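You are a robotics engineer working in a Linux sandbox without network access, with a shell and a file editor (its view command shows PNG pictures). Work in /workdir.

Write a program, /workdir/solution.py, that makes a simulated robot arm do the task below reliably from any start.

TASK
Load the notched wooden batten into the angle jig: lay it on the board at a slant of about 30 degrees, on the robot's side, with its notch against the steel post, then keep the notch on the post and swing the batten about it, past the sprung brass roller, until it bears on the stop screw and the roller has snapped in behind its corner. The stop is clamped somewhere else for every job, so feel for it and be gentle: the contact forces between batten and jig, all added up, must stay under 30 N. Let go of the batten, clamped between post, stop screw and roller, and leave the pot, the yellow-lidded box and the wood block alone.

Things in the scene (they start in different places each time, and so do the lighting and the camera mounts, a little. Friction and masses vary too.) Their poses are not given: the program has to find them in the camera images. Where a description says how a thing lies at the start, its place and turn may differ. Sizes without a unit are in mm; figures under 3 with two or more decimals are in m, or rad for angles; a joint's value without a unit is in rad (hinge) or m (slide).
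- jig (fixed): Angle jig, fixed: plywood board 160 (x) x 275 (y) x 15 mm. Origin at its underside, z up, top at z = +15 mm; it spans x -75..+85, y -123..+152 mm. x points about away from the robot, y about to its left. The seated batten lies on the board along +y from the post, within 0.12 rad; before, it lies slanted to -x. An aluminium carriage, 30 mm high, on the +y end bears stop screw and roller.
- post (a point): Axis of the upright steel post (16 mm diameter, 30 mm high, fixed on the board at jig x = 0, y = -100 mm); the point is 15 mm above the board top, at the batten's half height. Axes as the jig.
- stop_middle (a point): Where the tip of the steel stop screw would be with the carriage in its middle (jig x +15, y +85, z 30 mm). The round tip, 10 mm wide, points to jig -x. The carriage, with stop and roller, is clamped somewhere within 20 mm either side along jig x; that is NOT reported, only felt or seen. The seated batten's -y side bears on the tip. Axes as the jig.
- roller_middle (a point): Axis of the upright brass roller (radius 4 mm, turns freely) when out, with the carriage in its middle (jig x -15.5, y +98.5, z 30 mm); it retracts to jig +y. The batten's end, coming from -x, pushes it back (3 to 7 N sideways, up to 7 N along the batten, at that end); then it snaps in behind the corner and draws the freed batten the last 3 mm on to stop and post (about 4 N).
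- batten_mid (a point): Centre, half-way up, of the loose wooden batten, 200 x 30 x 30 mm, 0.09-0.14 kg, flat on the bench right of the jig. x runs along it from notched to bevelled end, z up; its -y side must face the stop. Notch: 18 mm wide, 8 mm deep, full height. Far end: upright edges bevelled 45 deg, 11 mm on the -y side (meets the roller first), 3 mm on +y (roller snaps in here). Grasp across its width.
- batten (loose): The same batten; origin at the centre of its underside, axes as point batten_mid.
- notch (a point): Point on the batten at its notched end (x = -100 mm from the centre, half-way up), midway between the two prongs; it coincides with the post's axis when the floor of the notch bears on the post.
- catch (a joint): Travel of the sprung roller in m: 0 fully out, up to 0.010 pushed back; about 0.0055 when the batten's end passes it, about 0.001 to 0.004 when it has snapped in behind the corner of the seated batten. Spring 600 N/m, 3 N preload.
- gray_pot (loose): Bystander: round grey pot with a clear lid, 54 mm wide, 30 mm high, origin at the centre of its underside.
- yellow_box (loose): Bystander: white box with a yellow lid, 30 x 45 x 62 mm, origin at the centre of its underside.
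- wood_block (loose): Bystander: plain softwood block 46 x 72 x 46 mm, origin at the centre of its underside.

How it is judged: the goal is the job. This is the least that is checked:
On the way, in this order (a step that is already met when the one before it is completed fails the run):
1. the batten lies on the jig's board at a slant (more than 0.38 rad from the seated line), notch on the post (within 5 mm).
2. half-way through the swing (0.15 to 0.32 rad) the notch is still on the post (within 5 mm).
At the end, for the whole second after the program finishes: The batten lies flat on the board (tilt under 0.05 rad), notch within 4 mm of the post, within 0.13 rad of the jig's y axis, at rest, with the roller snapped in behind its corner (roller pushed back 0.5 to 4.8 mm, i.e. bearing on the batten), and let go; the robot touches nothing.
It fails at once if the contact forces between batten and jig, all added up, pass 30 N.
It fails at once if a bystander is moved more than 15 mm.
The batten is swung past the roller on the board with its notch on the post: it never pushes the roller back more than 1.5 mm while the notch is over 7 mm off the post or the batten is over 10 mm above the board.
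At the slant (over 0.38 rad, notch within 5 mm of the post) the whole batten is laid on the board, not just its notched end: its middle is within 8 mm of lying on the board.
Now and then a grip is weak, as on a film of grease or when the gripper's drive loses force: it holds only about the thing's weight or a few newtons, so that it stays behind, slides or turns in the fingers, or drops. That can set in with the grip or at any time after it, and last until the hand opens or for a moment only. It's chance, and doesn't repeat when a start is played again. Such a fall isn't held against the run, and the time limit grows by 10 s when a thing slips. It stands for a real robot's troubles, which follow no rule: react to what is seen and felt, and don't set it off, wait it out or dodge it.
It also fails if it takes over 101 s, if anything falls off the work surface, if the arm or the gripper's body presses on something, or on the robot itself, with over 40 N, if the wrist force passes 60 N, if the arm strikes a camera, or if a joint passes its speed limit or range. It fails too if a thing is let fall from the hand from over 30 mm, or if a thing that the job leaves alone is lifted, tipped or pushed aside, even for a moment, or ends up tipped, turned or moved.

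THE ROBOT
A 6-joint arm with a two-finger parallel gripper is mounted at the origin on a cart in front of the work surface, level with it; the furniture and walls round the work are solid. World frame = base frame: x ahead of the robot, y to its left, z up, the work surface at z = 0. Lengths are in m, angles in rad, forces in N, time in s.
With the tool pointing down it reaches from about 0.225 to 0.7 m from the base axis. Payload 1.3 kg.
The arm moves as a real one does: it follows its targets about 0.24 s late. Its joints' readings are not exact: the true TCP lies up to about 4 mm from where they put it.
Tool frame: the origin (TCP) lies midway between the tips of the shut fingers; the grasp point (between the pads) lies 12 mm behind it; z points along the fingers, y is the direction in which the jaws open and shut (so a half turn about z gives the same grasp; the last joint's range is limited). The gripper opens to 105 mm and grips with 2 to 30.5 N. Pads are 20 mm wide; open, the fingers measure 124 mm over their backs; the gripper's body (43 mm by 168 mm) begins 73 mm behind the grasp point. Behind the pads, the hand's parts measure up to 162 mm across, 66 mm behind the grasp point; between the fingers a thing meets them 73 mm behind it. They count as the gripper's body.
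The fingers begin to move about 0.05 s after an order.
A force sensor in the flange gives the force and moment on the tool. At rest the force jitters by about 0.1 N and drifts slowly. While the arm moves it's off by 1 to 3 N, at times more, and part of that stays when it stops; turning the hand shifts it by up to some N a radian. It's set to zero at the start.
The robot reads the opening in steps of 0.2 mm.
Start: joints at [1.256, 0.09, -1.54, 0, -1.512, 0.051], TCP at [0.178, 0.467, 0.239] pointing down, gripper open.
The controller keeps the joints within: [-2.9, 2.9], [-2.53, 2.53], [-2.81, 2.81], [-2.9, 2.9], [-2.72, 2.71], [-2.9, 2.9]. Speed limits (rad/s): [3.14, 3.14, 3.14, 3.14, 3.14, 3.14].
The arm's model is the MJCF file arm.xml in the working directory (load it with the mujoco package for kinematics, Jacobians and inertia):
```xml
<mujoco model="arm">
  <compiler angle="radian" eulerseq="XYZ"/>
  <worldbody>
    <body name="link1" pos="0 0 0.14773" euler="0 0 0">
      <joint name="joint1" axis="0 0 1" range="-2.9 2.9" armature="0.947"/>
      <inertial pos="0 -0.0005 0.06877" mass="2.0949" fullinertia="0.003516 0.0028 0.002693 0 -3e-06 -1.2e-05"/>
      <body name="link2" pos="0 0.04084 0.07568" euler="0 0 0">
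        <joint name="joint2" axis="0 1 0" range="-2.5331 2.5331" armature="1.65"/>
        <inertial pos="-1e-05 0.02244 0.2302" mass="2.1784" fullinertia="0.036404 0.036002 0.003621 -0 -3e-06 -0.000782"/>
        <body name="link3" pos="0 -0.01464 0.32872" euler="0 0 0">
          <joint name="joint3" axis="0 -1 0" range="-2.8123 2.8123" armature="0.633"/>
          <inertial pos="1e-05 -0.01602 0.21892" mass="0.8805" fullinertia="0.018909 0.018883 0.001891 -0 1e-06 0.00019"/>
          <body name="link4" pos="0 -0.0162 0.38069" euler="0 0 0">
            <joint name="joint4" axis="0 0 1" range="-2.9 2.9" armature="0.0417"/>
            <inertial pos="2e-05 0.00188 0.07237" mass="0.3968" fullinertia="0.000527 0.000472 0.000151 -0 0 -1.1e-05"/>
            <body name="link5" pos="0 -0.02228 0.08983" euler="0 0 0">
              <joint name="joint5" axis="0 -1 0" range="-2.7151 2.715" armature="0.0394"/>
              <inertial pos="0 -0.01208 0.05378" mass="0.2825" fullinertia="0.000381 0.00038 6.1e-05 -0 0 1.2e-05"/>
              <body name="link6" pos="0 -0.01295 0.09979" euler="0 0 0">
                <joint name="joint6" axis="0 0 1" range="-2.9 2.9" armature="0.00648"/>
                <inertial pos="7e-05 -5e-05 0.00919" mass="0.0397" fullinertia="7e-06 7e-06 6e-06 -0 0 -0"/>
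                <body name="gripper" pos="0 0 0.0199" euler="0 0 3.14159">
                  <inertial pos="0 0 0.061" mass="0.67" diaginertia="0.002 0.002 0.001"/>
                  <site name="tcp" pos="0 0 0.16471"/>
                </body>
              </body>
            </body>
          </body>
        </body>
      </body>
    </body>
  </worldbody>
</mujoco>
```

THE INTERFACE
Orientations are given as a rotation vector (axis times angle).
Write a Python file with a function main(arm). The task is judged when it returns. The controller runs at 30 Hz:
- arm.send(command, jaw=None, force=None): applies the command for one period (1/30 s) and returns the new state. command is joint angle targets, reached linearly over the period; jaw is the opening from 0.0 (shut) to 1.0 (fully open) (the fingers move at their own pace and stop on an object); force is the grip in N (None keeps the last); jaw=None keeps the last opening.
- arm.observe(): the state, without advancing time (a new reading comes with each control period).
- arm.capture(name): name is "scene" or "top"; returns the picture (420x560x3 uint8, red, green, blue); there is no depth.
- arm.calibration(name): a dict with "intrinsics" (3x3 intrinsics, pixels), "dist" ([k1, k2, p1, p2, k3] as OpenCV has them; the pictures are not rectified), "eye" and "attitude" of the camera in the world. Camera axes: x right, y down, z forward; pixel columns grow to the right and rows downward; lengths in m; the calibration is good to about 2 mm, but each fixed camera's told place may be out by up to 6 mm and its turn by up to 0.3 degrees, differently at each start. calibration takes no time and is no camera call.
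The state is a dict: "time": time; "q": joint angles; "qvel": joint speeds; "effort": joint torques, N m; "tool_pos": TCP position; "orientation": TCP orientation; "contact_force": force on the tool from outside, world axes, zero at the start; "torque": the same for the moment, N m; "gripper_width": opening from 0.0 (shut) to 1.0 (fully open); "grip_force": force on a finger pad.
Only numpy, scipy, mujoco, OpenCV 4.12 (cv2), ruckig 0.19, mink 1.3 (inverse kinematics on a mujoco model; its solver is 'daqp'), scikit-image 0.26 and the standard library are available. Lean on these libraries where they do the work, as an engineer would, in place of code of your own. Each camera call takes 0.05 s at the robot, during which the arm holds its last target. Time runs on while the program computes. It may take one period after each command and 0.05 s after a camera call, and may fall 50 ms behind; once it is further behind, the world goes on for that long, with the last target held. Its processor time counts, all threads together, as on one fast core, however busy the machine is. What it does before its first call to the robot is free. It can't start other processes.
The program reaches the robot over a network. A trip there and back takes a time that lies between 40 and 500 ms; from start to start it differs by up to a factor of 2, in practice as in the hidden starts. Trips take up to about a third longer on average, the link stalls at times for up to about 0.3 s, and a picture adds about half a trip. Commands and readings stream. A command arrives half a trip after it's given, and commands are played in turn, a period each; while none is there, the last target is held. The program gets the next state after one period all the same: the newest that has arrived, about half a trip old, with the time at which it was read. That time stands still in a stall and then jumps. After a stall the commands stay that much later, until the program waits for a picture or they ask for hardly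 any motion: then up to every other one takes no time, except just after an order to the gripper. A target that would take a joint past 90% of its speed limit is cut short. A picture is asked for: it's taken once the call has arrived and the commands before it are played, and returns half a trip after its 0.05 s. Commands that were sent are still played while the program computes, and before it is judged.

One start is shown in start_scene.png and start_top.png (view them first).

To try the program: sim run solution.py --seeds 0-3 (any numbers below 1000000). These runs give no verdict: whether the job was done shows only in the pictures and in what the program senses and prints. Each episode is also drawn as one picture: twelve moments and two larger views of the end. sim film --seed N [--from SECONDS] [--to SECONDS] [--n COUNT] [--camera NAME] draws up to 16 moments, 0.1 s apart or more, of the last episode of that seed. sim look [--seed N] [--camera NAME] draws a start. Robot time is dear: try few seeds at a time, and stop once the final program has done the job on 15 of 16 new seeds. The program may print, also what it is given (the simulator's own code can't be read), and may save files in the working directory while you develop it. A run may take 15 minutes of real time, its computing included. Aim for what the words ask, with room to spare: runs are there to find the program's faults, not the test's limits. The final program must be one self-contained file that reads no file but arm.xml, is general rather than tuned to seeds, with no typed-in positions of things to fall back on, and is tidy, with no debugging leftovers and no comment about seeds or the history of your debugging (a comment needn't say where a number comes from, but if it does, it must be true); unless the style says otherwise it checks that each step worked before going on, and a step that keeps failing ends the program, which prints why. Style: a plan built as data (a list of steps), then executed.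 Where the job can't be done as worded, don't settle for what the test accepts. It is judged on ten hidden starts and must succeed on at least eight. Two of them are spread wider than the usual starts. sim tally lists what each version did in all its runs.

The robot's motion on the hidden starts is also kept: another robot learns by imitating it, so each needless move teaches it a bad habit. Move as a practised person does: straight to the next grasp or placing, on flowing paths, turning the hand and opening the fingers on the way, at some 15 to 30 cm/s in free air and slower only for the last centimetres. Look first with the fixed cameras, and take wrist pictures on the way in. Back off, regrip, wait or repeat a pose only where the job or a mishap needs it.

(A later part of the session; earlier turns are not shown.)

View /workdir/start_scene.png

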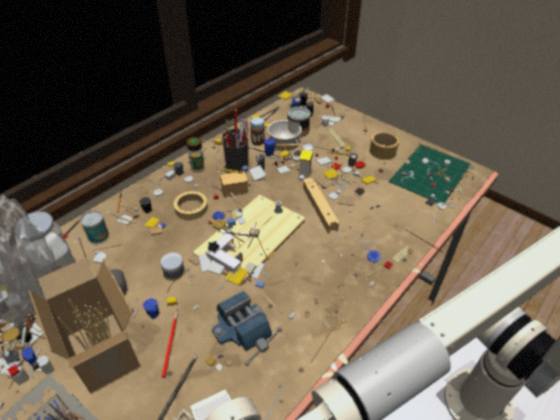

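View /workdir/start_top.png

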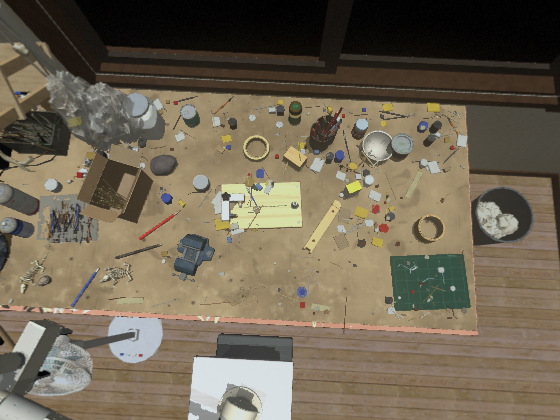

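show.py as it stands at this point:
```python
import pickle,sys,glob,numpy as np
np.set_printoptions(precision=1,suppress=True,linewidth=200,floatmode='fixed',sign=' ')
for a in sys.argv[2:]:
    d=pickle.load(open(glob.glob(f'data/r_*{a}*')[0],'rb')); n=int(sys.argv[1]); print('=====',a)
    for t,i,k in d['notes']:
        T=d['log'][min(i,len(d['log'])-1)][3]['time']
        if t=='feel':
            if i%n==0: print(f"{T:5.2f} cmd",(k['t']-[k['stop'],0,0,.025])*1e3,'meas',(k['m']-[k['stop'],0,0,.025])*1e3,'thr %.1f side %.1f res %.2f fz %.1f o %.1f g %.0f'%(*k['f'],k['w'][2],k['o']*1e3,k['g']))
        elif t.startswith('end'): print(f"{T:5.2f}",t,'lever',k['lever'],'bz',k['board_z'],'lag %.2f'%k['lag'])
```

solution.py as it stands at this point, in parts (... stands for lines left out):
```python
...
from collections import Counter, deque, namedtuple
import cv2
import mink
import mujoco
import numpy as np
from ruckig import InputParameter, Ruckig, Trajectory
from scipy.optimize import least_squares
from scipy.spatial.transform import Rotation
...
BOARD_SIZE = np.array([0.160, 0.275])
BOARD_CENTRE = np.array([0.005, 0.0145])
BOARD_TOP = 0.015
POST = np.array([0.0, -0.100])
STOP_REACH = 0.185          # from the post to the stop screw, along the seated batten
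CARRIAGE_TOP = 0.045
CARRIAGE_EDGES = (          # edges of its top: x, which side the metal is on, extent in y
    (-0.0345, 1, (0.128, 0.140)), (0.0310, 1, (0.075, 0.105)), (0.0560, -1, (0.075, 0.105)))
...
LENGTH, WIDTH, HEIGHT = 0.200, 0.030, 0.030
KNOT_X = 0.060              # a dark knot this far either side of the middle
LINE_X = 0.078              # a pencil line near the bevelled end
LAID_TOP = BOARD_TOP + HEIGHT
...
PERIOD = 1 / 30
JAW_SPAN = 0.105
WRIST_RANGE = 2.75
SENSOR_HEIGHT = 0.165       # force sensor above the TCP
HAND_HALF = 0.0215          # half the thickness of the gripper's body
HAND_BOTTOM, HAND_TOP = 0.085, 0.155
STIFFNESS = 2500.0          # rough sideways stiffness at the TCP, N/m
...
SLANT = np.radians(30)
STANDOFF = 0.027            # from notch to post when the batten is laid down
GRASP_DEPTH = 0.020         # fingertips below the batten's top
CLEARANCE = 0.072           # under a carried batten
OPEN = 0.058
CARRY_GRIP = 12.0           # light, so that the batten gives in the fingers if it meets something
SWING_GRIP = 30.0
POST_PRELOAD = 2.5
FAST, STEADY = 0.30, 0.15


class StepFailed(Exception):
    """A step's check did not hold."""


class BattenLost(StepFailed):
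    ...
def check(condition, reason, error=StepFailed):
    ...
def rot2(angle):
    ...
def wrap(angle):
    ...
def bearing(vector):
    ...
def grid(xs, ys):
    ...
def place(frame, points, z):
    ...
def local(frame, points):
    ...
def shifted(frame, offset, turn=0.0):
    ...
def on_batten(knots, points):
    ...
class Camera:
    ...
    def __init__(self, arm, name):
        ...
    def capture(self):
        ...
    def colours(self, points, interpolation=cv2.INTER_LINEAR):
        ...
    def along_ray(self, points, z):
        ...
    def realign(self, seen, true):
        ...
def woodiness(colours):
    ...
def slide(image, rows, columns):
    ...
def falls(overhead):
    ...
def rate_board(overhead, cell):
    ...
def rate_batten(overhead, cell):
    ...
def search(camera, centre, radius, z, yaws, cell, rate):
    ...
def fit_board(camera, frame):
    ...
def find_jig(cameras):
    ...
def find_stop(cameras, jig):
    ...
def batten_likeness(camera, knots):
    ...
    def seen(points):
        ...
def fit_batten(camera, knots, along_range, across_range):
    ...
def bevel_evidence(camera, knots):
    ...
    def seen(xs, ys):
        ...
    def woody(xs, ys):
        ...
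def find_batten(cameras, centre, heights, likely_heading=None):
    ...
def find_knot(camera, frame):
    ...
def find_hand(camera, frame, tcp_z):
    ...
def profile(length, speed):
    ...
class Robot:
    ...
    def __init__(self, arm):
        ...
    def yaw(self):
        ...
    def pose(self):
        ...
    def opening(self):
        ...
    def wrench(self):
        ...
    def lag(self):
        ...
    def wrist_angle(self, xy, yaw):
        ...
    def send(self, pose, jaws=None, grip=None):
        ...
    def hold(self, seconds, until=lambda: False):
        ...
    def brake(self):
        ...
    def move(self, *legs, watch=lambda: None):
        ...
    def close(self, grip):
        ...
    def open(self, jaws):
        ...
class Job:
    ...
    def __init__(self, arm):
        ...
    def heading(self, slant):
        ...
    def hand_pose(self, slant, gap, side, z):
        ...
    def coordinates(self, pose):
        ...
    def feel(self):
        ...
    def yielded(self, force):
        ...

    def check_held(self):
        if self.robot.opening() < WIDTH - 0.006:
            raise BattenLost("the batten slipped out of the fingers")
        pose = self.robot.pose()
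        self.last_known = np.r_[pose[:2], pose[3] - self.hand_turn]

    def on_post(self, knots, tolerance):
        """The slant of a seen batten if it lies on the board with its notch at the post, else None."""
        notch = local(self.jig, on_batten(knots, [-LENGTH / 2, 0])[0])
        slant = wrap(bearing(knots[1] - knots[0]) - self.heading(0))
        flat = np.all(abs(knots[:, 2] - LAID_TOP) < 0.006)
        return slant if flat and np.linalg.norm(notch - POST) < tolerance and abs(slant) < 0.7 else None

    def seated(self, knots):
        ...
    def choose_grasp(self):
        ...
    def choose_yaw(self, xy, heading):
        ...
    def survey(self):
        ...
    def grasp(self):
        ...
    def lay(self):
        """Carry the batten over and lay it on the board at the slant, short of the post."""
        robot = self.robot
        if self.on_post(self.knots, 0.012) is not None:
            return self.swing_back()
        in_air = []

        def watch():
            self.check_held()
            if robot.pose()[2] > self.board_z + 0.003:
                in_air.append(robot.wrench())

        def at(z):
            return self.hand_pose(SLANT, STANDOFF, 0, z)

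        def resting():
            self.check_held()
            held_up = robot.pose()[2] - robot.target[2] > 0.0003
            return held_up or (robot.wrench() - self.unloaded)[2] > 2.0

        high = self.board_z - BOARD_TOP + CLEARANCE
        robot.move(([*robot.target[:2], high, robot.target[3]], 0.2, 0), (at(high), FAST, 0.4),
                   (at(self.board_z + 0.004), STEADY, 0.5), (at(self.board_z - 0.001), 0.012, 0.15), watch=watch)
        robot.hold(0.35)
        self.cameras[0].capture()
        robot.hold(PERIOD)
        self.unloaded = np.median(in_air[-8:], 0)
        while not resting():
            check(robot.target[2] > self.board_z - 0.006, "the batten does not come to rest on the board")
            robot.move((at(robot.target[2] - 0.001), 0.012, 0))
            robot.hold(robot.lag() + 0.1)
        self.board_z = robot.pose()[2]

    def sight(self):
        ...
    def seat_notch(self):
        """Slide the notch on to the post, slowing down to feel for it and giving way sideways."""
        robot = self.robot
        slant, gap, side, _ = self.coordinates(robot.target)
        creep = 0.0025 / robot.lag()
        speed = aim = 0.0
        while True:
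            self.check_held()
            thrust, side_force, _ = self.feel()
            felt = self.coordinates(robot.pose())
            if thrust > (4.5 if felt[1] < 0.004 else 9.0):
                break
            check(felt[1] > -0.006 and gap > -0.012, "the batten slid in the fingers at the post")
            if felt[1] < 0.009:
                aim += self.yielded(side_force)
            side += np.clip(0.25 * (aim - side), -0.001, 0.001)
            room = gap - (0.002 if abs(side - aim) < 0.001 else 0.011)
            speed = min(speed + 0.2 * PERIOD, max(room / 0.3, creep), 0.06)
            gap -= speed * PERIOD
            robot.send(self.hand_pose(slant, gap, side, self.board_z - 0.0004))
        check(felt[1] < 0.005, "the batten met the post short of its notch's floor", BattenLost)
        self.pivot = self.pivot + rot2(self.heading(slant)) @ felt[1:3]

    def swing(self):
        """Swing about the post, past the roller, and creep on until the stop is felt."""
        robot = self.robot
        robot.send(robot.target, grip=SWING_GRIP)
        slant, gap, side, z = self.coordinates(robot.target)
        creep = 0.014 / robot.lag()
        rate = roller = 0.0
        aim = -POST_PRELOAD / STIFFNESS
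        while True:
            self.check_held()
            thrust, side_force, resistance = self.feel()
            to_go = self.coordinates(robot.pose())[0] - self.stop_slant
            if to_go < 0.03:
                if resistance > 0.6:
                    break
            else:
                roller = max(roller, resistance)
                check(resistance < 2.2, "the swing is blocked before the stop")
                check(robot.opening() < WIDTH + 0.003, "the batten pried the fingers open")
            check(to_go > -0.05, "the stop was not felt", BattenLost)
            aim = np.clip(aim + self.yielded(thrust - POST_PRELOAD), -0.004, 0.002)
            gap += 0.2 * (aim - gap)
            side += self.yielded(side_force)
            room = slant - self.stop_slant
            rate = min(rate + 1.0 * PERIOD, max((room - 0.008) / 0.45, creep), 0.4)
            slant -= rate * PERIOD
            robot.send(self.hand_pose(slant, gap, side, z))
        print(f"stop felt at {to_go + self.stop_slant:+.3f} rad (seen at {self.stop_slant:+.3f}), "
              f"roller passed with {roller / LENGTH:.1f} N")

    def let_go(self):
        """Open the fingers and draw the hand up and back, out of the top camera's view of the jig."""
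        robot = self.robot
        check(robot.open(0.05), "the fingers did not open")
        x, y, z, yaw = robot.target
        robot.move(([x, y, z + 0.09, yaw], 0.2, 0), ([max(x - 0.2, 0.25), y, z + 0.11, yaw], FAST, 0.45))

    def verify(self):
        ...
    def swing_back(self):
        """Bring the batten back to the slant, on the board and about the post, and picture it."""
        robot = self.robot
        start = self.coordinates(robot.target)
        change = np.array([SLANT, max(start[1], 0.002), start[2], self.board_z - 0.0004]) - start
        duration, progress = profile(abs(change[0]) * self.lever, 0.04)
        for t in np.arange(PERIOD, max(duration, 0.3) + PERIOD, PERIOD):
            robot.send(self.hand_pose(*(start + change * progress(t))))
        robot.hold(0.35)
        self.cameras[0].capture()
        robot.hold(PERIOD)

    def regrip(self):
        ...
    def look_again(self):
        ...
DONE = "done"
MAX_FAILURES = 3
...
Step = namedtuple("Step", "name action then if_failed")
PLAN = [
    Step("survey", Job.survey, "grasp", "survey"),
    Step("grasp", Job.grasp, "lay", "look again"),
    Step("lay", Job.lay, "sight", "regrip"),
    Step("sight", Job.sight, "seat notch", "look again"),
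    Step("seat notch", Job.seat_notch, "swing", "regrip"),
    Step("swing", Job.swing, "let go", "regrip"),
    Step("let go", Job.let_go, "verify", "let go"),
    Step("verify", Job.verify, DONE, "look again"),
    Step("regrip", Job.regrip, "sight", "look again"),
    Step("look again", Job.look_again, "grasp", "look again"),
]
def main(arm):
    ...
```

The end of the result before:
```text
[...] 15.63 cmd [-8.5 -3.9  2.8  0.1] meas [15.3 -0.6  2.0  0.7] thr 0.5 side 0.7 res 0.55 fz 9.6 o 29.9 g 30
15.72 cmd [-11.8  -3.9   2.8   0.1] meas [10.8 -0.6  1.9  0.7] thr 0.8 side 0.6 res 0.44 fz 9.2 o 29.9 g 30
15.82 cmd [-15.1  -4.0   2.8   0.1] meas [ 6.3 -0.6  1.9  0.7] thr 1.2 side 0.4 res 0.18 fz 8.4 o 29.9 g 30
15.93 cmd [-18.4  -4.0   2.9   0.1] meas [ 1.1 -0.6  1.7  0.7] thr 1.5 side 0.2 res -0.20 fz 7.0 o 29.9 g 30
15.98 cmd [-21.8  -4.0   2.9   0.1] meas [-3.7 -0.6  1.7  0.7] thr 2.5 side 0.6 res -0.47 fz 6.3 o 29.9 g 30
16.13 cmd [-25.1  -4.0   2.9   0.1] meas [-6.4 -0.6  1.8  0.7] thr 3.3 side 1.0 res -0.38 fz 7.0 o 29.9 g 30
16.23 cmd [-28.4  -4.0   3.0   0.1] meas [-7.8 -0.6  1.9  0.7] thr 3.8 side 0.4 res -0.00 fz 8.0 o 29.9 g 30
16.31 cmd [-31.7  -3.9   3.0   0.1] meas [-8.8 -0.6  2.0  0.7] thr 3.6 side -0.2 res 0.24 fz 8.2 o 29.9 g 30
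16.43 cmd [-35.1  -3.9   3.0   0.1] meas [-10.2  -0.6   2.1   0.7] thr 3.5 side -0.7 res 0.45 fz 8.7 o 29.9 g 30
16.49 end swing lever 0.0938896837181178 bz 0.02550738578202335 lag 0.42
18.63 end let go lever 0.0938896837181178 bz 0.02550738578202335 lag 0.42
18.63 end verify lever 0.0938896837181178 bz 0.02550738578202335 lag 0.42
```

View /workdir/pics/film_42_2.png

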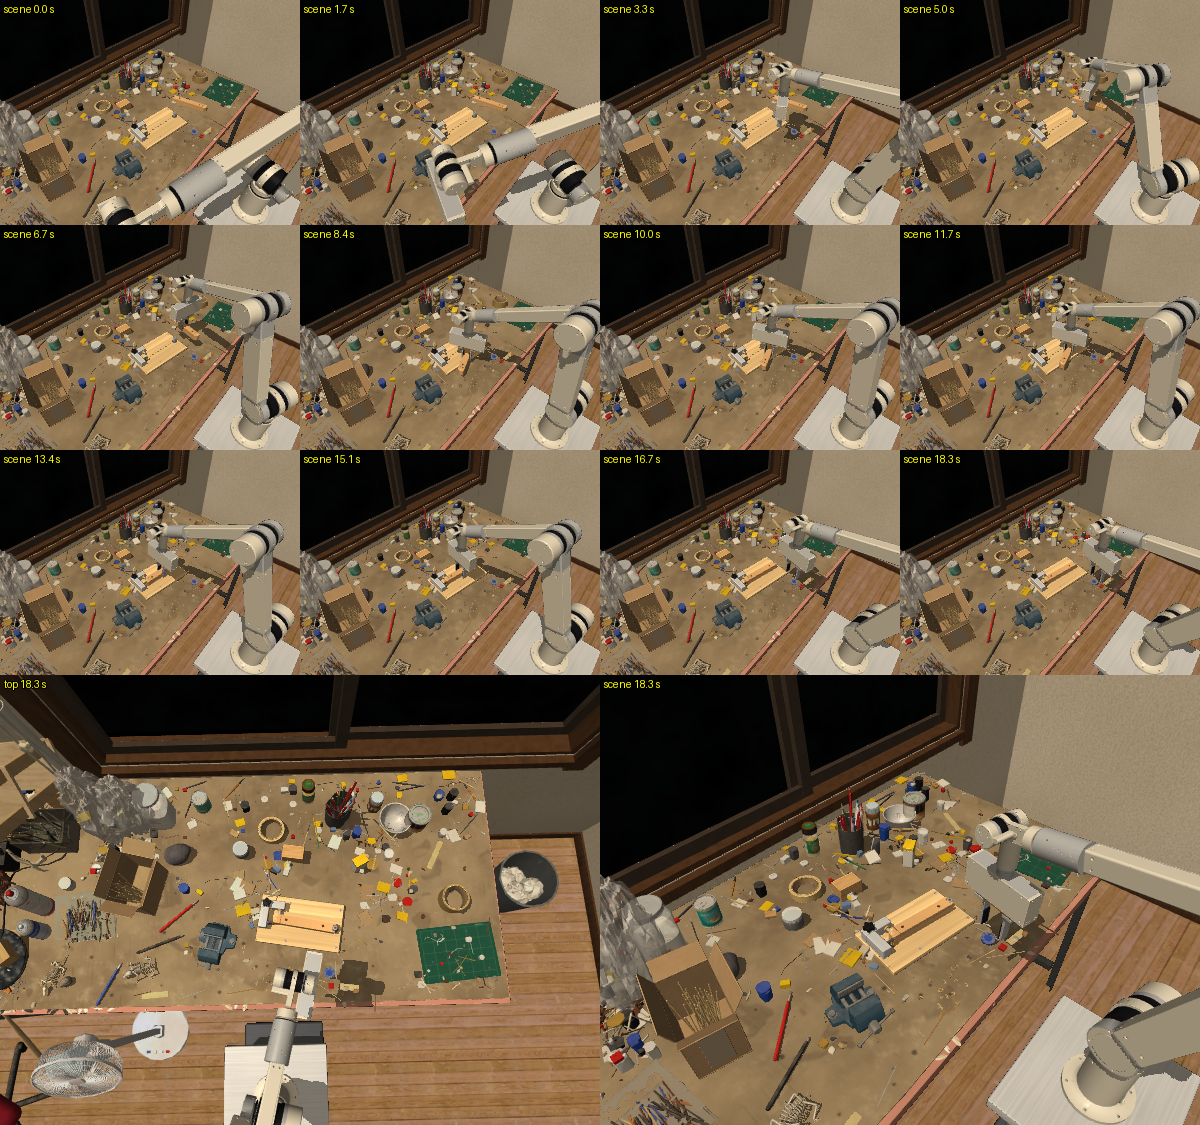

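```bash
cd /workdir; python - <<'E'
s=open('solution.py').read()
def rep(a,b):
    global s
    assert s.count(a)==1,a
    s=s.replace(a,b)
rep("POST_PRELOAD = 2.5\n","""HOME_GRIP = 6.0             # lighter still, which also limits the load on the stop
POST_PRELOAD = 1.5
SKIM = 0.0007               # eased this far up while moving, or the servo winds up against the board
SET_DOWN = -0.0006
""")
rep('''        def resting():
            self.check_held()
            held_up = robot.pose()[2] - robot.target[2] > 0.0003
            return held_up or (robot.wrench() - self.unloaded)[2] > 2.0

''','')
rep('''        while not resting():
            check(robot.target[2] > self.board_z - 0.006, "the batten does not come to rest on the board")
            robot.move((at(robot.target[2] - 0.001), 0.012, 0))
            robot.hold(robot.lag() + 0.1)
        self.board_z = robot.pose()[2]
''','''        self.set_down()
''')
rep('''    def on_post(self''','''    def set_down(self):
        """Creep down until the board is felt under the batten, and note that height."""
        robot = self.robot
        heights = deque(maxlen=8)
        while (robot.wrench() - self.unloaded)[2] < 2.5:
            self.check_held()
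            heights.append(robot.pose()[2])
            lead = heights[-1] - robot.target[2]
            if len(heights) == heights.maxlen and np.ptp(heights) < 0.00005 and lead > 0.0012:
                break
            check(heights[-1] > self.board_z - 0.005, "the batten does not come to rest on the board")
            robot.send(robot.target - [0, 0, 0.003 * PERIOD * (lead < 0.0015), 0])
        self.board_z = robot.pose()[2]

    def on_post(self''')
rep('''            if thrust > (4.5 if felt[1] < 0.004 else 9.0):''','''            if thrust > (3.0 if felt[1] < 0.004 else 8.0):''')
rep('''            robot.send(self.hand_pose(slant, gap, side, self.board_z - 0.0004))
''','''            z = self.board_z + np.interp(gap, [-0.001, 0.002], [SET_DOWN, SKIM])
            robot.send(self.hand_pose(slant, gap, side, z))
''')
a=s.index("        rate = roller = 0.0"); b=s.index("    def let_go")
s=s[:a]+'''        rate = aim = roller = pull = 0.0
        while True:
            self.check_held()
            thrust, side_force, resistance = self.feel()
            felt = self.coordinates(robot.pose())
            to_go = felt[0] - self.stop_slant
            if to_go > 0.03:
                roller = max(roller, resistance)
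                check(resistance < 2.2, "the swing is blocked before the stop")
                check(robot.opening() < WIDTH + 0.003, "the batten pried the fingers open")
            else:
                pull = max(pull, -resistance)
                if resistance > (0.0 if pull > 0.3 else 0.8):
                    break
                check(to_go > -0.05, "the stop was not felt", BattenLost)
            room = slant - self.stop_slant
            preload = POST_PRELOAD * (room > 0.2)       # from there on the roller holds the notch home
            aim = np.clip(aim + self.yielded(thrust - preload), -0.002, 0.002)
            gap += 0.2 * (aim - gap)
            side += self.yielded(side_force)
            z += 0.2 * (self.board_z + (SKIM if room > 0 else 0) - z)
            rate = min(rate + 1.0 * PERIOD, max((room + 0.002) / 0.45, creep), 0.4)
            slant -= rate * PERIOD
            robot.send(self.hand_pose(slant, gap, side, z))
        robot.send(self.hand_pose(felt[0] - 0.003, gap, side, self.board_z - 0.001), grip=HOME_GRIP)
        self.set_down()
        print(f"roller passed with {roller / LENGTH:.1f} N, it drew the batten in with {pull / LENGTH:.1f} N; "
              f"stop felt at {felt[0]:+.3f} rad, seen at {self.stop_slant:+.3f}")

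'''+s[b:]
rep("start[2], self.board_z - 0.0004]","start[2], self.board_z + SKIM]")
open('solution.py','w').write(s)
E
cat >> devlog.py <<'E'
_send=Robot.send; _job=[]
_init=Job.__init__
def _i(self,arm): _init(self,arm); _job.append(self)
Job.__init__=_i
Job.feel=_feel
def _s(self,*a,**k):
    _send(self,*a,**k); j=_job[0]
    if j.unloaded is not None and self.target[2]<j.board_z+.003 and abs(j.coordinates(self.target)[1])<.05: _f(j)
Robot.send=_s
E
cat solution.py devlog.py > dev.py; sim run dev.py --seeds 6-9 | grep -v drawn | tee out.txt; python show.py 4 $(grep -o '[0-9]\{4\}\.[0-9]*\.pkl' out.txt | sed -n '1p;3p')
```

```text
seed 6: ran (19.33 s, 0.23 s of it while the program computed)
  peaks (forces smoothed over 0.04 s; joint_speed as a share of its limit): {'wrist_N': 11.55, 'joint_speed': 0.34}
  printed:
    roller passed with 7.0 N, it drew the batten in with 3.7 N; stop felt at -0.116 rad, seen at -0.108
    the batten is seated
    log data/r_1799218157.258.pkl
seed 7: ran (18.32 s, 0.23 s of it while the program computed)
  peaks (forces smoothed over 0.04 s; joint_speed as a share of its limit): {'wrist_N': 14.66, 'joint_speed': 0.29}
  printed:
    roller passed with 8.7 N, it drew the batten in with 1.9 N; stop felt at +0.027 rad, seen at +0.035
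    the batten is seated
    log data/r_1799218156.780.pkl
seed 8: ran (19.71 s, 0.23 s of it while the program computed)
  peaks (forces smoothed over 0.04 s; joint_speed as a share of its limit): {'wrist_N': 14.53, 'joint_speed': 0.35}
  printed:
    roller passed with 9.6 N, it drew the batten in with 4.1 N; stop felt at -0.101 rad, seen at -0.084
    the batten is seated
    log data/r_1799218157.988.pkl
seed 9: ran (18.21 s, 0.24 s of it while the program computed)
  peaks (forces smoothed over 0.04 s; joint_speed as a share of its limit): {'wrist_N': 11.24, 'joint_speed': 0.42}
  printed:
    roller passed with 7.6 N, it drew the batten in with 3.4 N; stop felt at -0.064 rad, seen at -0.051
    the batten is seated
    log data/r_1799218157.764.pkl
4 run
===== 8157.258.pkl
 0.67 end survey lever None bz None lag 0.60
 5.56 end grasp lever 0.1 bz 0.02544027687555815 lag 0.55
 8.13 cmd [631.7  27.0  -0.0   2.6] meas [ 605.8   21.2    2.6   33.4] thr 0.9 side 0.9 res -0.09 fz -1.7 o 29.9 g 12
 8.26 cmd [631.7  27.0  -0.0   1.0] meas [ 622.2   24.7    1.1   17.4] thr 0.9 side 0.9 res -0.08 fz -1.5 o 29.9 g 12
 8.40 cmd [631.7  27.0  -0.0  -0.5] meas [ 628.3   26.1    0.6    8.2] thr 0.9 side 0.9 res -0.07 fz -1.9 o 29.9 g 12
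 8.53 cmd [631.7  27.0  -0.0  -0.6] meas [ 630.5   26.4    0.1    4.3] thr 0.9 side 0.9 res -0.07 fz -1.5 o 29.9 g 12
 8.67 cmd [631.7  27.0  -0.0  -0.6] meas [631.3  26.7  -0.1   1.8] thr 0.8 side 0.9 res -0.07 fz -1.2 o 29.9 g 12
 9.03 cmd [631.7  27.0  -0.0  -0.6] meas [631.6  26.8  -0.0   0.5] thr 0.9 side 0.9 res -0.08 fz -1.1 o 29.9 g 12
 9.12 end lay lever 0.1 bz 0.02521901780315145 lag 0.55
 9.12 end sight lever 0.10488419604432767 bz 0.02521901780315145 lag 0.55
 9.16 cmd [631.7  20.8  -3.0   0.9] meas [631.7  20.6  -4.4   0.2] thr 0.6 side 0.5 res 0.09 fz 4.0 o 29.9 g 12
 9.29 cmd [631.7  17.7  -0.9   0.9] meas [631.7  20.6  -4.4   0.2] thr 1.0 side 0.7 res 0.13 fz 5.3 o 29.9 g 12
 9.43 cmd [631.7  12.1  -0.3   0.9] meas [632.3  20.6  -4.5   0.2] thr 0.9 side 0.7 res 0.11 fz 5.8 o 29.9 g 12
 9.57 cmd [631.7   8.3  -0.1   0.9] meas [635.7  19.9  -4.4   0.2] thr 0.8 side -0.0 res -0.05 fz 6.1 o 29.9 g 12
 9.69 cmd [631.7   5.9  -0.0   0.9] meas [635.1  16.9  -1.5   0.2] thr 1.3 side -0.5 res -0.08 fz 6.3 o 29.9 g 12
 9.81 cmd [631.7   4.5  -0.0   0.9] meas [634.2  12.8  -0.3   0.2] thr 1.6 side -0.4 res -0.05 fz 6.9 o 29.9 g 12
 9.97 cmd [631.7   3.5  -0.0   0.9] meas [ 634.0    9.6    0.1    0.2] thr 1.6 side -0.4 res -0.03 fz 7.0 o 29.9 g 12
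10.10 cmd [631.7   2.9  -0.0   0.9] meas [ 633.9    7.5    0.2    0.2] thr 1.6 side -0.4 res -0.01 fz 6.9 o 29.9 g 12
10.22 cmd [631.7   2.3  -0.0   0.9] meas [ 634.0    6.3    0.2    0.2] thr 1.6 side -0.4 res -0.03 fz 7.4 o 29.9 g 12
10.36 cmd [631.7   1.7  -0.1   0.8] meas [ 634.0    5.3    0.3    0.2] thr 1.6 side -0.3 res -0.03 fz 7.1 o 29.9 g 12
10.48 cmd [631.7   1.1  -0.1   0.5] meas [ 634.0    4.7    0.3    0.2] thr 1.6 side -0.3 res -0.02 fz 7.2 o 29.9 g 12
10.63 cmd [631.7   0.5  -0.1   0.3] meas [ 634.0    4.5    0.3    0.2] thr 1.6 side -0.3 res -0.03 fz 7.2 o 29.9 g 12
10.77 cmd [631.7  -0.1  -0.1  -0.0] meas [ 634.0    3.3    0.1    0.2] thr 1.7 side -0.2 res -0.02 fz 7.6 o 29.9 g 12
10.89 cmd [631.7  -0.7  -0.1  -0.3] meas [ 634.0    2.7    0.0    0.2] thr 1.9 side -0.1 res -0.00 fz 8.3 o 29.9 g 12
11.03 cmd [631.7  -1.3  -0.1  -0.4] meas [634.1   2.1  -0.1   0.2] thr 2.1 side -0.0 res 0.00 fz 8.9 o 29.9 g 12
11.17 cmd [631.7  -2.0  -0.1  -0.4] meas [634.1   1.5  -0.2   0.2] thr 2.3 side 0.0 res 0.00 fz 9.4 o 29.9 g 12
11.30 cmd [631.7  -2.6  -0.1  -0.4] meas [634.1   0.8  -0.4   0.2] thr 2.5 side 0.1 res 0.02 fz 9.9 o 29.9 g 12
11.43 cmd [631.7  -3.2  -0.1  -0.4] meas [634.0   0.2  -0.4   0.2] thr 2.7 side 0.2 res 0.02 fz 10.1 o 29.9 g 12
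11.50 end seat notch lever 0.10488419604432767 bz 0.02521901780315145 lag 0.55
11.57 cmd [630.6  -2.7   0.3  -0.1] meas [633.5  -0.3   0.0   0.2] thr 3.3 side 0.8 res 0.02 fz 10.9 o 29.9 g 12
11.68 cmd [615.0  -1.0   0.4   0.5] meas [633.2  -0.9   0.1   0.2] thr 3.3 side 1.0 res 0.01 fz 11.2 o 29.9 g 12
11.82 cmd [581.7  -0.3   0.4   0.7] meas [633.2  -1.3   0.1   0.2] thr 3.7 side 1.0 res -0.02 fz 11.5 o 29.9 g 30
11.96 cmd [ 531.7    0.1    0.5    0.8] meas [632.6  -1.3   0.2   0.2] thr 4.0 side 0.6 res -0.04 fz 11.3 o 29.9 g 30
12.10 cmd [ 478.4    0.3    0.5    0.9] meas [616.9  -1.3   1.4   0.2] thr 1.5 side -0.8 res 0.10 fz 8.2 o 29.9 g 30
12.22 cmd [ 425.0    0.4    0.5    0.9] meas [584.5  -1.2   2.2   0.2] thr -0.5 side -0.2 res 0.14 fz 6.9 o 29.9 g 30
12.22 cmd [ 371.7    0.4    0.4    0.9] meas [577.2  -1.1   2.2   0.2] thr -0.6 side -0.6 res 0.13 fz 6.3 o 29.9 g 30
12.49 cmd [ 318.4    0.3    0.4    0.9] meas [494.8  -0.5   2.2   0.3] thr -0.3 side -0.9 res 0.11 fz 6.3 o 29.9 g 30
12.63 cmd [ 265.0    0.2    0.3    0.9] meas [448.0  -0.3   2.2   0.3] thr 0.1 side -0.8 res 0.11 fz 6.2 o 29.9 g 30
12.77 cmd [ 211.7    0.1    0.3    0.9] meas [400.3  -0.3   2.1   0.3] thr 0.3 side -0.9 res 0.11 fz 6.1 o 29.9 g 30
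12.89 cmd [ 158.8    0.1    0.2    0.9] meas [346.0  -0.4   2.0   0.3] thr 0.4 side -1.0 res 0.12 fz 6.0 o 29.9 g 30
13.03 cmd [ 116.2    0.1    0.1    0.9] meas [299.9  -0.6   1.9   0.3] thr 0.5 side -1.1 res 0.10 fz 5.9 o 29.9 g 30
13.17 cmd [ 84.9   0.1   0.1   0.9] meas [240.2  -0.8   1.8   0.3] thr 0.4 side -1.1 res 0.10 fz 5.4 o 29.9 g 30
13.28 cmd [ 61.9   0.1   0.0   0.9] meas [191.0  -1.0   1.7   0.3] thr 0.4 side -1.0 res 0.09 fz 5.2 o 29.9 g 30
13.43 cmd [44.9  0.1 -0.1  0.9] meas [144.5  -1.1   1.6   0.3] thr 0.4 side -0.8 res 0.09 fz 5.7 o 29.9 g 30
13.56 cmd [32.5  0.1 -0.1  0.9] meas [113.9  -1.5   2.0   0.4] thr -0.7 side -1.7 res 0.97 fz 8.4 o 29.9 g 30
13.70 cmd [23.4  0.1 -0.2  0.9] meas [79.1 -1.6  2.0  0.4] thr -0.4 side -2.0 res 0.89 fz 8.0 o 29.9 g 30
13.83 cmd [16.6  0.1 -0.3  0.9] meas [57.3 -1.6  1.9  0.4] thr 0.5 side 0.2 res 0.29 fz 7.6 o 29.9 g 30
13.96 cmd [11.7  0.1 -0.3  0.9] meas [42.0 -1.6  1.8  0.4] thr 0.4 side 0.3 res 0.31 fz 8.0 o 29.9 g 30
14.09 cmd [ 8.0  0.1 -0.3  0.9] meas [30.6 -1.6  1.8  0.4] thr 0.6 side 0.5 res 0.33 fz 7.9 o 29.9 g 30
14.23 cmd [ 4.6  0.2 -0.2  0.9] meas [22.3 -1.6  1.8  0.4] thr 0.7 side 0.6 res 0.34 fz 8.5 o 29.9 g 30
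14.37 cmd [ 1.2  0.2 -0.2  0.9] meas [16.2 -1.6  1.8  0.4] thr 0.7 side 0.6 res 0.36 fz 8.2 o 29.9 g 30
14.49 cmd [-2.2  0.2 -0.2  0.7] meas [11.0 -1.6  1.7  0.4] thr 0.5 side 0.6 res 0.25 fz 7.9 o 29.9 g 30
14.59 cmd [-5.6  0.3 -0.1  0.4] meas [ 5.2 -1.6  1.6  0.4] thr 0.2 side 0.6 res -0.17 fz 6.6 o 29.9 g 30
14.59 cmd [-9.0  0.3 -0.1  0.3] meas [ 5.2 -1.6  1.6  0.4] thr -0.0 side 0.6 res -0.35 fz 5.7 o 29.9 g 30
14.90 cmd [-12.4   0.3  -0.1   0.2] meas [-2.4 -1.5  0.3  0.4] thr -1.6 side 0.2 res -0.56 fz 4.2 o 29.9 g 30
15.03 cmd [-15.8   0.2  -0.1   0.2] meas [-4.6 -1.5 -0.0  0.4] thr -4.4 side -0.4 res -0.69 fz 3.1 o 29.9 g 30
15.16 cmd [-19.2   0.0  -0.1   0.2] meas [-5.8 -1.4 -0.0  0.4] thr -4.8 side -0.1 res -0.36 fz 4.7 o 29.9 g 30
15.30 cmd [-22.6  -0.2  -0.1   0.2] meas [-7.3 -1.4  0.1  0.4] thr -5.7 side -0.3 res -0.03 fz 5.9 o 29.9 g 30
15.37 end swing lever 0.10488419604432767 bz 0.02536897524791152 lag 0.55
15.43 cmd [-10.8  -0.3  -0.1  -0.8] meas [-9.0 -1.4  0.3  0.4] thr -5.6 side -0.8 res 0.27 fz 7.0 o 29.9 g 30
15.57 cmd [-10.8  -0.3  -0.1  -0.8] meas [-10.7  -1.4   0.5   0.4] thr -5.5 side -1.0 res 0.54 fz 8.1 o 29.9 g 30
15.70 cmd [-10.8  -0.3  -0.1  -0.8] meas [-15.5  -1.3   1.0   0.3] thr -5.1 side -0.7 res 0.72 fz 9.0 o 30.1 g 6
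15.83 cmd [-10.8  -0.3  -0.1  -0.8] meas [-17.0   0.3   1.2  -1.1] thr -1.0 side 0.1 res 0.13 fz 3.3 o 42.3 g 0
15.96 cmd [-10.8  -0.3  -0.1  -0.1] meas [-12.4   0.6   0.2  -1.3] thr 0.1 side -0.3 res -0.04 fz 0.8 o 49.5 g 0
17.60 end let go lever 0.10488419604432767 bz 0.02536897524791152 lag 0.55
17.60 end verify lever 0.10488419604432767 bz 0.02536897524791152 lag 0.55
===== 8157.988.pkl
 0.68 end survey lever None bz None lag 0.60
 5.72 end grasp lever 0.1 bz 0.025539554238151616 lag 0.55
 8.54 cmd [607.4  27.0  -0.0   2.2] meas [ 587.2   22.0    2.2   28.8] thr -0.2 side -0.8 res 0.16 fz -1.3 o 29.9 g 12
 8.68 cmd [607.4  27.0  -0.0   0.6] meas [ 599.9   25.1    1.1   14.5] thr -0.2 side -0.7 res 0.17 fz -0.9 o 29.9 g 12
 8.81 cmd [607.4  27.0  -0.0  -0.5] meas [ 604.8   26.2    0.5    6.8] thr -0.2 side -0.7 res 0.16 fz -1.3 o 29.9 g 12
 8.94 cmd [607.4  27.0  -0.0  -0.5] meas [ 606.4   26.5    0.0    3.6] thr -0.2 side -0.8 res 0.17 fz -1.2 o 29.9 g 12
 9.07 cmd [607.4  27.0  -0.0  -0.5] meas [607.0  26.7  -0.1   1.4] thr -0.2 side -0.8 res 0.18 fz -1.0 o 29.9 g 12
 9.44 cmd [607.4  27.0  -0.0  -0.5] meas [607.3  26.7  -0.3   0.2] thr -0.2 side -0.7 res 0.19 fz -0.5 o 29.9 g 12
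 9.55 cmd [607.4  27.0  -0.0  -0.9] meas [607.4  26.7  -0.3   0.2] thr 0.4 side 0.4 res 0.08 fz 2.6 o 29.9 g 12
 9.55 end lay lever 0.1 bz 0.02516849433871922 lag 0.55
 9.55 end sight lever 0.10331108348582192 bz 0.02516849433871922 lag 0.55
 9.71 cmd [607.4  18.3  -0.6   0.9] meas [607.4  20.2  -2.3   0.2] thr 0.7 side 0.6 res 0.11 fz 4.0 o 29.9 g 12
 9.85 cmd [607.4  12.9  -0.2   0.9] meas [607.4  20.2  -2.3   0.2] thr 1.2 side 0.8 res 0.13 fz 5.4 o 29.9 g 12
 9.97 cmd [607.4   8.8  -0.1   0.9] meas [609.2  20.1  -2.6   0.2] thr 0.4 side 0.5 res 0.04 fz 4.9 o 29.9 g 12
10.11 cmd [607.4   6.3  -0.0   0.9] meas [611.7  18.4  -2.0   0.2] thr 1.8 side -0.3 res -0.06 fz 6.6 o 29.9 g 12
10.24 cmd [607.4   4.7  -0.0   0.9] meas [611.5  14.1  -1.4   0.2] thr 1.8 side -0.3 res -0.05 fz 7.3 o 29.9 g 12
10.38 cmd [607.4   3.7  -0.0   0.9] meas [611.3  10.9  -1.1   0.2] thr 1.7 side -0.3 res -0.03 fz 7.3 o 29.9 g 12
10.51 cmd [607.4   3.0  -0.0   0.9] meas [611.3   8.2  -1.0   0.2] thr 1.7 side -0.3 res -0.04 fz 7.0 o 29.9 g 12
10.64 cmd [607.4   2.4  -0.0   0.9] meas [611.3   6.8  -1.0   0.2] thr 1.7 side -0.3 res -0.03 fz 7.2 o 29.9 g 12
10.78 cmd [607.4   1.8  -0.0   0.8] meas [611.3   5.7  -1.0   0.2] thr 1.7 side -0.2 res -0.04 fz 7.3 o 29.9 g 12
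10.91 cmd [607.4   1.2  -0.0   0.5] meas [611.4   5.0  -1.0   0.2] thr 1.8 side -0.3 res -0.03 fz 7.2 o 29.9 g 12
11.02 cmd [607.4   0.6  -0.1   0.3] meas [611.4   4.3  -1.0   0.2] thr 1.8 side -0.2 res -0.03 fz 7.3 o 29.9 g 12
11.02 cmd [607.4  -0.0  -0.1  -0.0] meas [611.4   4.2  -1.0   0.2] thr 1.8 side -0.2 res -0.02 fz 7.5 o 29.9 g 12
11.31 cmd [607.4  -0.6  -0.1  -0.3] meas [611.2   3.0  -1.1   0.2] thr 2.2 side -0.1 res -0.01 fz 8.1 o 29.9 g 12
11.41 end seat notch lever 0.10331108348582192 bz 0.02516849433871922 lag 0.55
11.43 cmd [607.4  -3.9   1.0  -0.4] meas [611.0  -0.0   0.0   0.2] thr 3.2 side 0.3 res -0.03 fz 9.4 o 29.9 g 12
11.57 cmd [596.3  -1.6   1.0   0.3] meas [610.8  -0.2   0.1   0.2] thr 3.8 side 0.6 res -0.04 fz 9.9 o 29.9 g 12
11.71 cmd [567.4  -0.5   1.1   0.7] meas [610.1  -0.6   0.2   0.2] thr 4.9 side 1.2 res -0.06 fz 11.3 o 29.9 g 12
11.84 cmd [ 520.7    0.1    1.2    0.8] meas [609.4  -1.1   0.3   0.2] thr 5.5 side 1.9 res -0.07 fz 12.7 o 29.9 g 30
11.96 cmd [ 467.4    0.4    1.3    0.8] meas [609.0  -1.2   0.4   0.2] thr 5.8 side 2.3 res -0.07 fz 13.2 o 29.9 g 30
12.12 cmd [ 414.0    0.8    1.4    0.9] meas [596.3  -1.4   1.4   0.2] thr 1.6 side 0.3 res 0.07 fz 8.8 o 29.9 g 30
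12.24 cmd [ 360.7    0.9    1.4    0.9] meas [568.1  -1.1   2.3   0.2] thr -0.5 side 0.1 res 0.16 fz 7.2 o 29.9 g 30
12.38 cmd [ 307.4    0.9    1.4    0.9] meas [529.3  -0.6   2.5   0.2] thr -0.4 side 0.3 res 0.19 fz 7.3 o 29.9 g 30
12.51 cmd [ 254.0    0.8    1.5    0.9] meas [477.3  -0.1   2.6   0.2] thr -0.3 side 0.2 res 0.17 fz 7.1 o 29.9 g 30
12.64 cmd [ 200.7    0.7    1.5    0.9] meas [ 425.4    0.1    2.7    0.2] thr -0.2 side 0.3 res 0.17 fz 6.4 o 29.9 g 30
12.77 cmd [ 148.9    0.6    1.5    0.9] meas [ 375.9    0.3    2.7    0.2] thr -0.1 side 0.3 res 0.17 fz 6.5 o 29.9 g 30
12.91 cmd [ 108.9    0.6    1.5    0.9] meas [ 319.5    0.2    2.7    0.2] thr -0.1 side 0.3 res 0.16 fz 7.1 o 29.9 g 30
13.04 cmd [ 79.5   0.5   1.5   0.9] meas [ 266.3    0.1    2.7    0.2] thr 0.0 side 0.3 res 0.16 fz 6.3 o 29.9 g 30
13.18 cmd [ 57.9   0.5   1.6   0.9] meas [ 213.5    0.1    2.5    0.3] thr 0.3 side 0.2 res 0.15 fz 6.4 o 29.9 g 30
13.30 cmd [ 42.1   0.5   1.6   0.9] meas [ 164.4    0.1    2.3    0.3] thr 0.6 side -0.1 res 0.15 fz 6.1 o 29.9 g 30
13.44 cmd [ 30.4   0.6   1.5   0.9] meas [131.7  -0.2   2.6   0.3] thr -0.1 side -1.0 res 0.81 fz 8.7 o 29.9 g 30
13.57 cmd [ 21.8   0.6   1.4   0.9] meas [101.0  -0.8   3.1   0.3] thr -1.3 side -2.3 res 1.66 fz 10.9 o 29.9 g 30
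13.71 cmd [ 15.5   0.5   1.3   0.9] meas [80.8 -1.5  3.7  0.3] thr -3.2 side -1.5 res 1.91 fz 12.4 o 29.9 g 31
13.83 cmd [ 10.9   0.4   1.2   0.9] meas [53.3 -2.3  2.2  0.3] thr -6.0 side -1.6 res 0.18 fz 4.1 o 29.9 g 30
13.97 cmd [ 7.3  0.1  1.1  0.9] meas [37.6 -2.6  2.1  0.3] thr -6.3 side -1.0 res 0.22 fz 4.9 o 29.9 g 30
14.12 cmd [ 3.9 -0.3  1.0  0.9] meas [27.6 -2.7  2.0  0.3] thr -6.2 side -1.1 res 0.23 fz 4.7 o 29.9 g 30
14.25 cmd [ 0.6 -0.7  1.0  0.9] meas [20.3 -2.8  2.0  0.3] thr -6.0 side -1.2 res 0.33 fz 4.9 o 29.9 g 30
14.38 cmd [-2.8 -1.1  0.9  0.5] meas [15.1 -2.9  1.9  0.3] thr -6.1 side -1.1 res 0.34 fz 5.0 o 29.9 g 30
14.51 cmd [-6.2 -1.4  0.8  0.3] meas [11.3 -3.0  1.8  0.3] thr -6.2 side -0.9 res 0.34 fz 5.3 o 29.9 g 30
14.64 cmd [-9.6 -1.8  0.8  0.2] meas [ 8.0 -3.0  1.8  0.3] thr -6.3 side -0.6 res 0.34 fz 5.5 o 29.9 g 30
14.75 cmd [-13.0  -1.9   0.7   0.2] meas [ 4.6 -3.1  1.7  0.3] thr -6.4 side -0.3 res 0.33 fz 5.9 o 29.9 g 30
14.89 cmd [-16.4  -2.0   0.7   0.2] meas [-0.1 -3.1  1.4  0.3] thr -6.6 side 0.1 res 0.14 fz 5.3 o 29.9 g 30
15.03 cmd [-19.7  -2.0   0.8   0.2] meas [-5.2 -3.2  0.9  0.3] thr -6.3 side 0.3 res -0.44 fz 4.0 o 29.9 g 30
15.18 cmd [-23.1  -2.0   0.8   0.2] meas [-8.7 -3.2  0.2  0.3] thr -5.5 side 0.2 res -0.82 fz 2.9 o 29.9 g 30
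15.29 cmd [-26.5  -2.0   0.8   0.2] meas [-11.2  -3.2   0.1   0.3] thr -5.1 side 0.2 res -0.75 fz 3.4 o 29.9 g 30
15.44 cmd [-29.9  -2.0   0.8   0.2] meas [-13.6  -3.2   0.1   0.3] thr -4.7 side 0.6 res -0.48 fz 4.9 o 29.9 g 30
15.56 cmd [-33.3  -2.0   0.8   0.2] meas [-15.5  -3.2   0.2   0.3] thr -5.0 side 0.1 res -0.15 fz 5.9 o 29.9 g 30
15.71 cmd [-20.1  -2.0   0.8  -0.8] meas [-17.5  -3.2   0.4   0.3] thr -4.7 side -0.2 res 0.12 fz 6.6 o 29.9 g 30
15.71 end swing lever 0.10331108348582192 bz 0.025300605140202104 lag 0.55
15.84 cmd [-20.1  -2.0   0.8  -0.8] meas [-19.7  -3.2   0.7   0.3] thr -4.5 side -0.4 res 0.39 fz 7.4 o 29.9 g 30
15.97 cmd [-20.1  -2.0   0.8  -0.8] meas [-21.9  -3.2   1.0   0.3] thr -4.3 side -0.5 res 0.63 fz 8.5 o 29.9 g 30
16.11 cmd [-20.1  -2.0   0.8  -0.8] meas [-27.0  -3.1   1.5   0.2] thr -3.7 side 0.7 res 0.41 fz 8.5 o 30.2 g 6
16.22 cmd [-20.1  -2.0   0.8  -0.8] meas [-26.8  -2.1   1.7  -1.3] thr -0.1 side 0.2 res -0.07 fz 0.7 o 47.3 g 0
16.37 cmd [-20.1  -2.0   0.8   2.3] meas [-22.3  -2.0   0.9  -1.4] thr -0.0 side 0.2 res -0.06 fz 0.8 o 49.9 g 0
17.94 end let go lever 0.10331108348582192 bz 0.025300605140202104 lag 0.55
17.94 end verify lever 0.10331108348582192 bz 0.025300605140202104 lag 0.55
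```

```bash
cd /workdir; cat > exp3_tail.py <<'E'
def main(arm):
    np.set_printoptions(precision=2,suppress=True)
    j=Job(arm); j.survey(); j.grasp(); r=j.robot; p=r.target.copy(); z0=r.pose()[2]
    r.move((p+[0,0,.02,0],.1,0),(p+[0,0,.003,0],.05,0)); r.hold(1); f0=r.wrench()
    def go(dz,T,grip=None):
        r.send(r.target,grip=grip); r.move(([*p[:2],z0+dz*1e-3,p[3]],.01,0)); o=[]
        for _ in range(int(T/.2)): r.hold(.2); o.append('%.1f/%.1f'%((r.pose()[2]-z0)*1e3,(r.wrench()-f0)[2]))
        print(dz,grip,*o)
    go(.5,1); go(-.3,2); go(.5,1.6); go(1.2,1.6); go(2,1.6); go(.5,1); go(-1.5,1.6,2); go(-.8,1.6,8); go(-3,1.,4); go(-7,1.6,6)
    r.open(.05)
E
cat solution.py exp3_tail.py > exp3.py; sim run exp3.py --seeds 16-17 | grep -v drawn
```

```text
seed 16: ran (26.82 s, 0.19 s of it while the program computed)
  peaks (forces smoothed over 0.04 s; joint_speed as a share of its limit): {'wrist_N': 12.4, 'joint_speed': 0.39}
  printed:
    0.5 None 1.6/-0.1 0.7/-0.2 0.5/0.0 0.5/-0.0 0.5/0.1
    -0.3 None 0.5/0.1 0.1/0.3 -0.2/0.2 -0.3/-0.0 -0.3/0.3 -0.3/-0.0 -0.3/0.2 -0.3/0.1 -0.3/-0.1 -0.3/0.1
    0.5 None -0.3/0.2 -0.3/-0.1 -0.3/-0.3 -0.3/-0.1 -0.3/-0.1 -0.3/0.1 -0.3/-0.1 -0.3/-0.1
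    1.2 None 0.2/-0.6 0.8/-0.7 0.9/-0.4 0.9/-0.5 0.9/-0.4 0.9/-0.7 0.9/-0.5 0.9/-0.4
    2 None 1.1/-0.6 1.9/-0.6 2.0/-0.8 2.0/-0.8 2.0/-0.9 2.0/-0.9 2.0/-0.7 2.0/-0.9
    0.5 None 2.0/-0.8 2.0/-0.4 2.0/-0.6 2.0/-0.4 1.9/-0.1
    -1.5 2 0.7/3.7 -0.4/3.6 -0.7/3.8 -0.8/3.4 -1.0/3.5 -1.2/3.3 -1.3/3.6 -1.3/3.8
    -0.8 8 -1.5/3.7 -1.5/3.7 -1.5/3.7 -1.5/3.5 -1.5/3.5 -1.5/3.6 -1.5/3.6 -1.5/3.5
    -3 4 -1.5/3.9 -1.5/6.3 -1.5/6.1 -1.5/6.1 -1.5/6.0
    -7 6 -1.5/7.3 -1.6/11.1 -1.6/11.4 -1.6/11.8 -1.6/11.6 -1.6/11.7 -1.6/11.6 -1.6/11.7
seed 17: ran (26.62 s, 0.19 s of it while the program computed)
  peaks (forces smoothed over 0.04 s; joint_speed as a share of its limit): {'wrist_N': 11.5, 'joint_speed': 0.29}
  printed:
    0.5 None 1.2/0.1 0.6/0.4 0.5/0.2 0.5/0.5 0.5/0.3
    -0.3 None 0.3/0.4 0.0/1.6 0.0/2.0 -0.0/2.0 -0.0/3.3 -0.0/3.5 -0.0/3.5 -0.0/5.2 -0.0/5.0 -0.0/5.2
    0.5 None -0.0/5.2 -0.0/5.1 -0.0/4.0 -0.0/3.5 -0.0/3.4 0.0/3.4 -0.0/3.5 -0.0/3.6
    1.2 None 0.0/3.5 0.0/2.1 0.1/1.0 0.3/0.6 0.4/0.2 0.5/0.2 0.5/0.1 0.5/0.1
    2 None 1.2/-0.2 2.0/0.2 2.0/-0.1 2.0/-0.1 2.0/-0.3 2.0/-0.0 2.0/-0.2 2.0/-0.1
    0.5 None 2.0/0.1 2.0/-0.0 2.0/0.0 2.0/-0.2 1.6/0.1
    -1.5 2 0.0/0.3 -0.0/3.1 -0.2/5.2 -0.4/5.7 -0.7/5.5 -1.1/5.2 -1.4/5.4 -1.4/5.2
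    -0.8 8 -1.4/5.5 -1.4/5.2 -1.4/5.0 -1.4/4.8 -1.4/5.0 -1.4/5.0 -1.4/5.0 -1.4/5.0
    -3 4 -1.4/5.9 -1.5/8.9 -1.5/8.8 -1.5/9.0 -1.5/8.9
    -7 6 -1.6/11.2 -1.6/12.0 -1.6/12.3 -1.6/12.2 -1.6/11.9 -1.6/11.7 -1.6/11.8 -1.6/12.1
2 run
```

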